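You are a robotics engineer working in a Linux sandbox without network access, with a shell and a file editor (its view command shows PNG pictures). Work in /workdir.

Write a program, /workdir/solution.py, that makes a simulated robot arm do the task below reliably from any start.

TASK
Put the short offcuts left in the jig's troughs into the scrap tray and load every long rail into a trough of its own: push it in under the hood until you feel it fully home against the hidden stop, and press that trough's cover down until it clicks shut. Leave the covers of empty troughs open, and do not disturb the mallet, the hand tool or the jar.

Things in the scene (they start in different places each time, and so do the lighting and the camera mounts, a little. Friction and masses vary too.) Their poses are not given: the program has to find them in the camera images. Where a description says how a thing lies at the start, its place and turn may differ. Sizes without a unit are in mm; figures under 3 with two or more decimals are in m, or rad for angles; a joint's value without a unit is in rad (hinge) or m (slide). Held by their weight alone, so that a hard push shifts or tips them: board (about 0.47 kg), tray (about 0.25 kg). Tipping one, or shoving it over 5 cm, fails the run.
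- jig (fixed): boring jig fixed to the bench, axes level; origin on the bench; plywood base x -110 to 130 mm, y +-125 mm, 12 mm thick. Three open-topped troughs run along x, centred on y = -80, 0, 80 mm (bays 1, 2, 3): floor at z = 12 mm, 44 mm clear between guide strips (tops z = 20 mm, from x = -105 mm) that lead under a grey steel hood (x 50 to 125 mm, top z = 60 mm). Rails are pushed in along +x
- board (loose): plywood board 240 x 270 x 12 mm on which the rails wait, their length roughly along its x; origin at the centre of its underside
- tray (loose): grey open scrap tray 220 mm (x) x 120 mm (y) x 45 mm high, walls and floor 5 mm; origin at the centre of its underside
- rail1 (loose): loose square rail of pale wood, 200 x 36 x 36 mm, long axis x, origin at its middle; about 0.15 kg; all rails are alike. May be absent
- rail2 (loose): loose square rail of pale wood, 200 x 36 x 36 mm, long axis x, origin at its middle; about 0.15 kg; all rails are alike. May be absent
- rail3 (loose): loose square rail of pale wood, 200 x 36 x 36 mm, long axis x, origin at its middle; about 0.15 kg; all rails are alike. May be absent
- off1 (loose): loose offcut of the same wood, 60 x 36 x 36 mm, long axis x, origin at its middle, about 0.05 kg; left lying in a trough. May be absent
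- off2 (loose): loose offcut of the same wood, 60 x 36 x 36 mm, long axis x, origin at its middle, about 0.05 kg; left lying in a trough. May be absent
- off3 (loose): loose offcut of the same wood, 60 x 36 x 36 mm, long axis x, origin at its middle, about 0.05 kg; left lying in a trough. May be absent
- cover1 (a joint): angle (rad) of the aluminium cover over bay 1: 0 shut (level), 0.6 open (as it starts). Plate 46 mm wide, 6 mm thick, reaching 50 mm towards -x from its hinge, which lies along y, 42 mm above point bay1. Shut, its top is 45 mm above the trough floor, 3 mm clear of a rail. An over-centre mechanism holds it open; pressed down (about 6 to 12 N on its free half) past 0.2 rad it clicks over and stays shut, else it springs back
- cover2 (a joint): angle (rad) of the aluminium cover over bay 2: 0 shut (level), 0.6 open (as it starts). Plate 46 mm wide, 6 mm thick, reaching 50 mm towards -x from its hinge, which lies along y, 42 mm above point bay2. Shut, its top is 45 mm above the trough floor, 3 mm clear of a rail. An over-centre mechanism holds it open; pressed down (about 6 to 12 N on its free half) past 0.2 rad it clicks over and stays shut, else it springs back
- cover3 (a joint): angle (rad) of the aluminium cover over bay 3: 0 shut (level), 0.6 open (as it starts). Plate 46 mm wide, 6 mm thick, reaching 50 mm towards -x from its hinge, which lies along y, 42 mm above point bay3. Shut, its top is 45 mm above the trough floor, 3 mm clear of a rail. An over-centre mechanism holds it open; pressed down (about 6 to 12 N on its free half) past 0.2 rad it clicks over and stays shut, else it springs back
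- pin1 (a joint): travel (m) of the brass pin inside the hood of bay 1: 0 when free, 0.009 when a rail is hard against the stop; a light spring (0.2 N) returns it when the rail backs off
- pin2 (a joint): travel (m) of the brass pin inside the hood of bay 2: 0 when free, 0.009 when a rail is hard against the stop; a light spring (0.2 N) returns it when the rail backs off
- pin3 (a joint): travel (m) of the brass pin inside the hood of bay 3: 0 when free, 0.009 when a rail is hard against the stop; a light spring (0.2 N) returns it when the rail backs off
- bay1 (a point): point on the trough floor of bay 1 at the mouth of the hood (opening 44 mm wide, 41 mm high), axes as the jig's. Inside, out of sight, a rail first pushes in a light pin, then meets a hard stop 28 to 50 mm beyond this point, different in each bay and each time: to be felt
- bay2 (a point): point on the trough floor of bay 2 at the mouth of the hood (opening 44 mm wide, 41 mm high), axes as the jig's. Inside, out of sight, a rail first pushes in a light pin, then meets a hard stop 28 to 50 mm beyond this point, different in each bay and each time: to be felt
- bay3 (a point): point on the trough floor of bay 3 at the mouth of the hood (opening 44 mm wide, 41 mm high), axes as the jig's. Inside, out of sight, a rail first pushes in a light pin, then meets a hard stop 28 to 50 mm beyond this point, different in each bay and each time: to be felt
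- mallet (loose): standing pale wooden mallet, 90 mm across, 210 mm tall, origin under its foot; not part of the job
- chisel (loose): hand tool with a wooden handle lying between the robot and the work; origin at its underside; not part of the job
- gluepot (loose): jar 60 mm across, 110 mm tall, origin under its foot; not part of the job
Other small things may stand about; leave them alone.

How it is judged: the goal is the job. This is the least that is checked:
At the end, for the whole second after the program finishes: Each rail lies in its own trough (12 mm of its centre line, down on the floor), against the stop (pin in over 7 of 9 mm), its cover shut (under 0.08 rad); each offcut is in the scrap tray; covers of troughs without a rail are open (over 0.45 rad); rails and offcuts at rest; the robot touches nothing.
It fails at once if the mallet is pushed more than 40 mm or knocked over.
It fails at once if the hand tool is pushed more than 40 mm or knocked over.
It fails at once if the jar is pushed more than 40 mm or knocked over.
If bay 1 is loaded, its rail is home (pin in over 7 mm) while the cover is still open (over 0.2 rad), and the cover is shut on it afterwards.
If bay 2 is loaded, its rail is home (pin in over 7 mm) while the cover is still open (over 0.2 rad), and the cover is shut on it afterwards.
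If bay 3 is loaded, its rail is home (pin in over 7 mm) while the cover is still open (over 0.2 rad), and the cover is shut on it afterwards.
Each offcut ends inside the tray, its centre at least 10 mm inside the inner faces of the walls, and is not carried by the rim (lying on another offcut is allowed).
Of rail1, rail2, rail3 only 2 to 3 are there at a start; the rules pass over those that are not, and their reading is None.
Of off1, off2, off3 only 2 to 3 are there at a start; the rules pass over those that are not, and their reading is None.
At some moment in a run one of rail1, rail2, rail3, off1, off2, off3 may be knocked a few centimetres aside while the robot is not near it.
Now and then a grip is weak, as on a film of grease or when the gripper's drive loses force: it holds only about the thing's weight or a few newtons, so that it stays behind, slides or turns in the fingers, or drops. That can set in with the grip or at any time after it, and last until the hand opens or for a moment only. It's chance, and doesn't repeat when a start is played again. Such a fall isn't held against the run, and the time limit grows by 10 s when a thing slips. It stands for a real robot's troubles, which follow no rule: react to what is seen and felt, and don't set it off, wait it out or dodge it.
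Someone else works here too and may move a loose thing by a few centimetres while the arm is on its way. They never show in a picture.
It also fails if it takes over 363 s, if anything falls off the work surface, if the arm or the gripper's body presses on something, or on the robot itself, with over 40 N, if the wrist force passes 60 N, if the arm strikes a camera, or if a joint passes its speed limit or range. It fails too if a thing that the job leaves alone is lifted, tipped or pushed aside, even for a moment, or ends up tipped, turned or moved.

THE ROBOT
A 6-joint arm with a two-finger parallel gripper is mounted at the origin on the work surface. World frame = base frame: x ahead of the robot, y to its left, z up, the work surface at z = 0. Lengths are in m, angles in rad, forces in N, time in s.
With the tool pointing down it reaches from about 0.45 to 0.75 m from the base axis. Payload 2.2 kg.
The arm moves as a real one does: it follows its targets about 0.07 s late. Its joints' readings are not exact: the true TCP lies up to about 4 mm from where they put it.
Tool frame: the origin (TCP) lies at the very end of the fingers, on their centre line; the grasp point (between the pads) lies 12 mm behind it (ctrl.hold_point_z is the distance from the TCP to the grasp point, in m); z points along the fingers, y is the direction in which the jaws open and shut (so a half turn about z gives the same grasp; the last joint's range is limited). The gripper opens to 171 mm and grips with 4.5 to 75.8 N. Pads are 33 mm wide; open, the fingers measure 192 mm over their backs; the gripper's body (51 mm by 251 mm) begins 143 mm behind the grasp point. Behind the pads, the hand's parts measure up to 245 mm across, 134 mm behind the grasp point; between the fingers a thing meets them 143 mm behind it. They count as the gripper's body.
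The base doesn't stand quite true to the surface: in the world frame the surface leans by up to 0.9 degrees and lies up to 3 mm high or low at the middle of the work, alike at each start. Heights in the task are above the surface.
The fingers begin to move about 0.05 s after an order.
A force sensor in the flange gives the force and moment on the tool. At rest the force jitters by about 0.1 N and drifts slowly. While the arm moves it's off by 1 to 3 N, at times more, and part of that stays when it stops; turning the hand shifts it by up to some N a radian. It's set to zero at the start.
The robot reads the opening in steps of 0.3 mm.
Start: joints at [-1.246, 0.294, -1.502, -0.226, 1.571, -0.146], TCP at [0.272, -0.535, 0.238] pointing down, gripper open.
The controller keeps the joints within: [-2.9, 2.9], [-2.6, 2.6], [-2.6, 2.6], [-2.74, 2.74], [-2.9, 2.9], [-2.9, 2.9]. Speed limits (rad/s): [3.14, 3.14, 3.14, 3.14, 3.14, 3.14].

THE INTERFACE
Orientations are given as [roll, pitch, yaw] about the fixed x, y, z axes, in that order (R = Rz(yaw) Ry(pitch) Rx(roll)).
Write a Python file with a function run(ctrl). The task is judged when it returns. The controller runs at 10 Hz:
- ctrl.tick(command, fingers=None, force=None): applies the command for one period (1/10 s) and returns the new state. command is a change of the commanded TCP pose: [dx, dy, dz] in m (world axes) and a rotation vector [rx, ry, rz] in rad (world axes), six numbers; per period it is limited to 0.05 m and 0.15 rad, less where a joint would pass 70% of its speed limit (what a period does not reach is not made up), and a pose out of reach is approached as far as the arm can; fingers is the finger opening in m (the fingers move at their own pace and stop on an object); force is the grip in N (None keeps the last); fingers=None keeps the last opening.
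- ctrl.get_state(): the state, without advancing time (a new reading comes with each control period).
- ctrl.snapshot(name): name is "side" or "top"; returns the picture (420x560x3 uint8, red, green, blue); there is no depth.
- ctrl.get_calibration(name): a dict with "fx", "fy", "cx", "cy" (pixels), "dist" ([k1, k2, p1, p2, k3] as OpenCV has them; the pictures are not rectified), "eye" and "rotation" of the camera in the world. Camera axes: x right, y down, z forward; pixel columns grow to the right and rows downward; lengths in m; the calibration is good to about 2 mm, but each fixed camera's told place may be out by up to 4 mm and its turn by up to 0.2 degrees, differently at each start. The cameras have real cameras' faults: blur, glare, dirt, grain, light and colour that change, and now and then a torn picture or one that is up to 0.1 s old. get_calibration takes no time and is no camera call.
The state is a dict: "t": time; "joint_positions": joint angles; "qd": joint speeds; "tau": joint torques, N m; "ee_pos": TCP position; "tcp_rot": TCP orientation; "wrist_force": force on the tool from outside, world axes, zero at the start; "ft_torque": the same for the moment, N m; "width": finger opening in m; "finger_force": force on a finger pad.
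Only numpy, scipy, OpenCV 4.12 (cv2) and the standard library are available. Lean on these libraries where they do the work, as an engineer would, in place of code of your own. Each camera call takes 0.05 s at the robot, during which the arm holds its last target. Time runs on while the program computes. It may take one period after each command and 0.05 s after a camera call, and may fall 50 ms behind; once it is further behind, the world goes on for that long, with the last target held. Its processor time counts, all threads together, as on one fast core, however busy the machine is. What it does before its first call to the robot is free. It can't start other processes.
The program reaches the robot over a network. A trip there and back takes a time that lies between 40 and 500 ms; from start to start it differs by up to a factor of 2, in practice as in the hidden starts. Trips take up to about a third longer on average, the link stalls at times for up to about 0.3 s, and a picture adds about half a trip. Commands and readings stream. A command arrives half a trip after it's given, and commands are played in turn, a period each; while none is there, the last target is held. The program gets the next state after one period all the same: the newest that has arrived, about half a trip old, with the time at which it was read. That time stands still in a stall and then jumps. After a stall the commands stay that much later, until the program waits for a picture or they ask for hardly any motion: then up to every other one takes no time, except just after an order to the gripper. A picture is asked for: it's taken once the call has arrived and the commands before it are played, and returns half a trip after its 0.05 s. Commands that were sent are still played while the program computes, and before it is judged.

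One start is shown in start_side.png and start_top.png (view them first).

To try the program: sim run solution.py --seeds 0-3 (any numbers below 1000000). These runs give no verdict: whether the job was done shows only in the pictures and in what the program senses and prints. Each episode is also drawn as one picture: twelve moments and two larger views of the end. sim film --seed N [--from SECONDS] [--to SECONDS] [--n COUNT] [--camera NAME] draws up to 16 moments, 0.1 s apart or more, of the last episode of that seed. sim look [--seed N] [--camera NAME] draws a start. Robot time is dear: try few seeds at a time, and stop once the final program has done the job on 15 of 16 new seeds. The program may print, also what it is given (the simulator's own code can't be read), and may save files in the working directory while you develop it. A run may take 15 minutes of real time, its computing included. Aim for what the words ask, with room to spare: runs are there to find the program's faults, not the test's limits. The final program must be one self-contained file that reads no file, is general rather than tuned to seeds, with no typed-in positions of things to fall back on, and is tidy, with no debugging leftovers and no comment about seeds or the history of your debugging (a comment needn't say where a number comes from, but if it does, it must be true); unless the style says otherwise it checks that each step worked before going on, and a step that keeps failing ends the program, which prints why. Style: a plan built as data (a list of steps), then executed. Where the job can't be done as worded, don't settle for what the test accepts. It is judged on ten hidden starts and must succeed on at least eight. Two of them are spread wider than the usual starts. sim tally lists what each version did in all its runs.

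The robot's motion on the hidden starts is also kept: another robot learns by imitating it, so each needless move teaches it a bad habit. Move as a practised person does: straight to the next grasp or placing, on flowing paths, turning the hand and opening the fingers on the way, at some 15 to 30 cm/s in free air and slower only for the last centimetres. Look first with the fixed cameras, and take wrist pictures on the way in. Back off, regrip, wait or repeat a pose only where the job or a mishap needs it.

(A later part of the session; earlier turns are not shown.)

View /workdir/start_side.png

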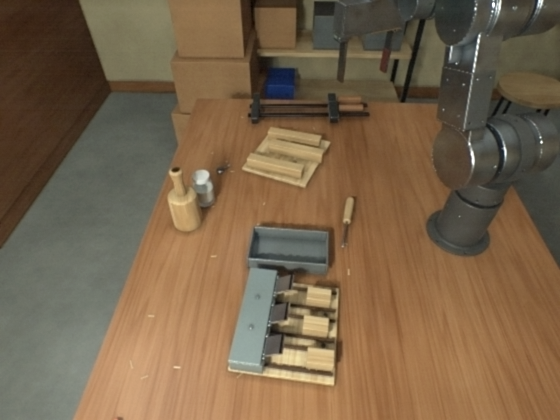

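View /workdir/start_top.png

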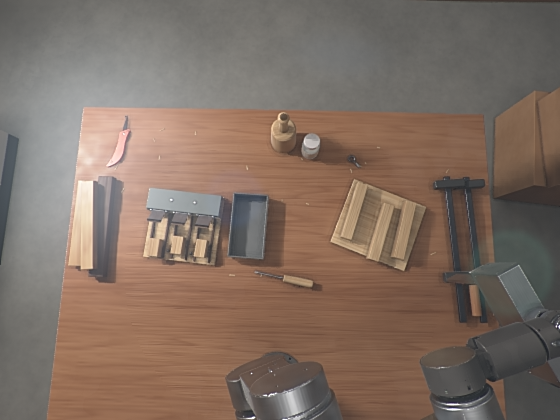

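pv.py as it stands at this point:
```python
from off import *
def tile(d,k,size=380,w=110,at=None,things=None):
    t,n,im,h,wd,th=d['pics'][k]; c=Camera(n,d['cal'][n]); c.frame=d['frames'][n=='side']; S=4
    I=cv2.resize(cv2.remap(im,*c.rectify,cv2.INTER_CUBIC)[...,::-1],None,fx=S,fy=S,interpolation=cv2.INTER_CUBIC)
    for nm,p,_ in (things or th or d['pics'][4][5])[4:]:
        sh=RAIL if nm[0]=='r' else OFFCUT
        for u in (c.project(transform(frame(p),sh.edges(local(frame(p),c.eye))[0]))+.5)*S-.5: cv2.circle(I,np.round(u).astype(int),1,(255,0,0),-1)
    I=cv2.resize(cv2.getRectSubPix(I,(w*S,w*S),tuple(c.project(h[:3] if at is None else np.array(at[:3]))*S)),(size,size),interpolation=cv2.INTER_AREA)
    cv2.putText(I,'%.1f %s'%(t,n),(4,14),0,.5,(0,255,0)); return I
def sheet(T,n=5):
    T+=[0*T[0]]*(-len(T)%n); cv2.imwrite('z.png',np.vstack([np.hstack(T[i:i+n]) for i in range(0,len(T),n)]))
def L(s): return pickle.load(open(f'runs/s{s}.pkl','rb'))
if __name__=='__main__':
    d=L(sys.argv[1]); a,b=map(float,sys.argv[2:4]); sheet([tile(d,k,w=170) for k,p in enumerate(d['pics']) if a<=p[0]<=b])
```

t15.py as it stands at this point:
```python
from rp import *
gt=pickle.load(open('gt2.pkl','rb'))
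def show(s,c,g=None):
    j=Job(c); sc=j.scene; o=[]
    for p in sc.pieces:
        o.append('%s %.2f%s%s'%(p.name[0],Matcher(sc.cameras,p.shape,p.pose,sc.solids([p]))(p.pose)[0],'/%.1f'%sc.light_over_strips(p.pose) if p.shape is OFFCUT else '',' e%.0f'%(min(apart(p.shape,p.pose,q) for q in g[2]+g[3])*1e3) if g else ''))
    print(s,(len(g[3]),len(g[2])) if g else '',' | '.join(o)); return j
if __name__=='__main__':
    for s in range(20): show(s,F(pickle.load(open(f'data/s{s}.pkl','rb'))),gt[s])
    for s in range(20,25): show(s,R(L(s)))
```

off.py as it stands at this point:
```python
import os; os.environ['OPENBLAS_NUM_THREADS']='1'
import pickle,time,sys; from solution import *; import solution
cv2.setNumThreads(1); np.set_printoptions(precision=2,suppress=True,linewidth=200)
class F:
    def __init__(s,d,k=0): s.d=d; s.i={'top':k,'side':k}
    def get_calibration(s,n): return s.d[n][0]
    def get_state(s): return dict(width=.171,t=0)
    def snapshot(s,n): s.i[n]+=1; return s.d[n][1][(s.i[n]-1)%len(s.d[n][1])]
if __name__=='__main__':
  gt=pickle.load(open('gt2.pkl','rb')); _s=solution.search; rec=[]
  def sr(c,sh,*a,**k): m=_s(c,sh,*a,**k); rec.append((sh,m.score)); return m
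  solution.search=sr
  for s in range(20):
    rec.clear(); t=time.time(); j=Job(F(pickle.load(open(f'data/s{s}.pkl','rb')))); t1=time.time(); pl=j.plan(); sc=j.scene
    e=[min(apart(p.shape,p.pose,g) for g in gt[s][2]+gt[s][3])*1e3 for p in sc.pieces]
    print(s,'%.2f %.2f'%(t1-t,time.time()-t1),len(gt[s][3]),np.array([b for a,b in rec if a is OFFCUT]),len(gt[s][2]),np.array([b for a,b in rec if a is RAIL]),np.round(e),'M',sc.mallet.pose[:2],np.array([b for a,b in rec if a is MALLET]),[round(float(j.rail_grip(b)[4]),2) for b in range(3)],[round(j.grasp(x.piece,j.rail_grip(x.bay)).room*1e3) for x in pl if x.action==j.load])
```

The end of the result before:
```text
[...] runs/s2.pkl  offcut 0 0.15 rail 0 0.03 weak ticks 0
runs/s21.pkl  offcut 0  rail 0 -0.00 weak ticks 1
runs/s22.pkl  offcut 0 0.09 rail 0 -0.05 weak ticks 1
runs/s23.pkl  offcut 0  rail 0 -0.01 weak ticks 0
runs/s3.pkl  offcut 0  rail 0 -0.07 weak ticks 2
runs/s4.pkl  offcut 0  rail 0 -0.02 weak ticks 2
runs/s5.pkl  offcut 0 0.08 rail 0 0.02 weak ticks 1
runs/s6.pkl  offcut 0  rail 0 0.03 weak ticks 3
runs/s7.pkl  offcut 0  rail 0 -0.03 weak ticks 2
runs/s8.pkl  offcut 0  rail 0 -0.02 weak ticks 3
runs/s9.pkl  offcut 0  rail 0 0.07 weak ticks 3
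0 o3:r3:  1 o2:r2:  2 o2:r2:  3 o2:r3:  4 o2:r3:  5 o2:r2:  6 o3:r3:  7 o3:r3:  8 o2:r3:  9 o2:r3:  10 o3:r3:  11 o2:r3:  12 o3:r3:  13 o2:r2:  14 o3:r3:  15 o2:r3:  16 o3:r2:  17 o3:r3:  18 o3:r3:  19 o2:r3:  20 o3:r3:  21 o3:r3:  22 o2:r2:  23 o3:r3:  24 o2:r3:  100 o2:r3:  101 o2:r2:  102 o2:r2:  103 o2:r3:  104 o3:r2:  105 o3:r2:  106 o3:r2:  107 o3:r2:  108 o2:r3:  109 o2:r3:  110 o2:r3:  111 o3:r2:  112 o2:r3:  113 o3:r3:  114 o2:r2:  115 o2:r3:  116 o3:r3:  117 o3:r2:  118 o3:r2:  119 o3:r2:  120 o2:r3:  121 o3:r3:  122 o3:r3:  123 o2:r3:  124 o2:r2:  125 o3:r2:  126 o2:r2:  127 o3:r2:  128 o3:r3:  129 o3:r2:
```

```bash
cd /workdir && mkdir -p ghosts && cp runs/s22.pkl runs/s24.pkl ghosts/ && python3 - <<'P'
from pv import *
T=[]
for s,t,p in((22,20.6,[.444,-.357,.03,.022,0,0]),(22,25.2,[.418,-.358,.03,.03,0,0]),(24,6.9,[.453,-.409,.038,.044,0,0]),(24,11.3,[.404,-.409,.038,.035,0,0])):
    d=L(s); K=[k for k,q in enumerate(d['pics']) if abs(q[0]-t)<.06][:2]
    T+=[tile(d,k,at=p,w=90,things=[0]*4+[('o',np.array(p),0)]) for k in K]
sheet(T,4)
P
```

View /workdir/z.png

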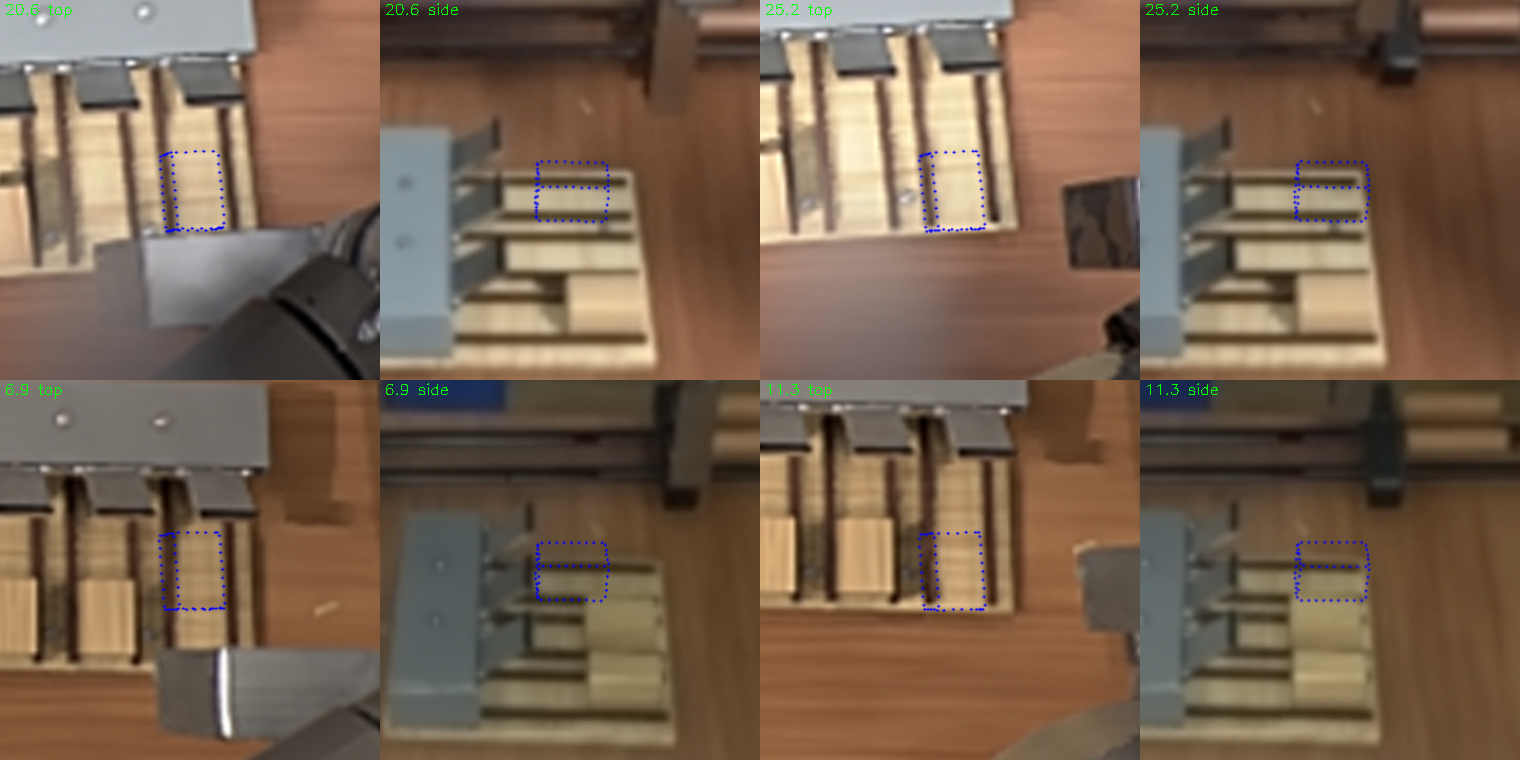

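```bash
cd /workdir && cat > mk.py <<'P'
from t15 import *
S={}
for s in list(range(25))+list(range(100,130)):
    c=F(pickle.load(open(f'data/s{s}.pkl','rb')),0) if not 20<=s<100 else R(L(s)); sc=Job(c).scene
    S[s]=dict(cams=sc.cameras,jig=sc.jig,off=[p.pose for p in sc.waiting(OFFCUT)])
    for c in sc.cameras: c.sharp=c.soft=c.all_edges=c.rectify=None
    sc.jig.looks={}
pickle.dump(S,open('/tmp/S.pkl','wb'))
P
python3 mk.py; cat > t19.py <<'P'
from off import *
S=pickle.load(open('/tmp/S.pkl','rb')); rng=np.random.default_rng(0)
def los(cam,jig,p,others,sh,halves):
    strips = transform(frame(jig.pose), [(x, y + side * 26 * MM, 19 * MM) for y in BAY_Y for side in (-1, 1) for x in np.arange(-0.1, 0.02, 4 * MM)])
    strips = strips[~hidden(strips, cam.eye, jig.boxes+others)]
    for half in halves:
        b = hidden(strips, cam.eye, placed([box((-24, 24), (-half, half), (-half, half))], p))
        if b.sum()>5:
            uv=np.float32(cam.project(strips[b])[None]+np.array(sh)[:,None,None]*((0,1) if cam.name=='side' else (1,0)))
            return cv2.remap(cam.surface,uv[...,0],uv[...,1],cv2.INTER_LINEAR)[...,3].mean(1).min()
    return np.nan
for sh in ([0],[-1,0,1],[-1.5,-.75,0,.75,1.5]):
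  for ci,halves in ((1,(10,12,14,16,18)),(0,(10,12))):
    R_,B,O=[],[],[]
    for s,d in S.items():
        cam=d['cams'][ci]; bx=[placed(OFFCUT.boxes,p)[0] for p in d['off']]
        for k,p in enumerate(d['off']): R_.append(los(cam,d['jig'],p,bx[:k]+bx[k+1:],sh,halves))
        for _ in range(20):
            p=compose(d['jig'].pose,pose(rng.uniform(-.09,-.02),rng.choice(BAY_Y)+rng.uniform(-.005,.005),.03))
            if clearance(placed(OFFCUT.boxes,p)[0].points((5,3,3)),bx)>0: B.append(los(cam,d['jig'],p,bx,sh,halves))
            p=compose(d['jig'].pose,pose(rng.uniform(-.09,-.02),rng.uniform(-.11,.11),.038,rng.normal(0,.3)))
            if clearance(placed(OFFCUT.boxes,p)[0].points((5,3,3)),bx)>0: O.append(los(cam,d['jig'],p,bx,sh,halves))
    print(sh,cam.name,*['%s nan %.2f %s'%(n,np.isnan(a).mean(),np.nanpercentile(a,q)) for n,a,q in(('real',R_,[0,2,10,50]),('bare',B,[50,90,98,100]),('onstrip',O,[50,90,98,100]))],sep=' | ')
P
python3 t19.py 2>&1 | grep -v -i -e warn -e return
```

```text
[0] | side | real nan 1.00 [nan nan nan nan] | bare nan 1.00 [nan nan nan nan] | onstrip nan 1.00 [nan nan nan nan]
[0] | top | real nan 1.00 [nan nan nan nan] | bare nan 1.00 [nan nan nan nan] | onstrip nan 1.00 [nan nan nan nan]
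[-1, 0, 1] | side | real nan 1.00 [nan nan nan nan] | bare nan 1.00 [nan nan nan nan] | onstrip nan 1.00 [nan nan nan nan]
[-1, 0, 1] | top | real nan 1.00 [nan nan nan nan] | bare nan 1.00 [nan nan nan nan] | onstrip nan 1.00 [nan nan nan nan]
[-1.5, -0.75, 0, 0.75, 1.5] | side | real nan 1.00 [nan nan nan nan] | bare nan 1.00 [nan nan nan nan] | onstrip nan 1.00 [nan nan nan nan]
[-1.5, -0.75, 0, 0.75, 1.5] | top | real nan 1.00 [nan nan nan nan] | bare nan 1.00 [nan nan nan nan] | onstrip nan 1.00 [nan nan nan nan]
```

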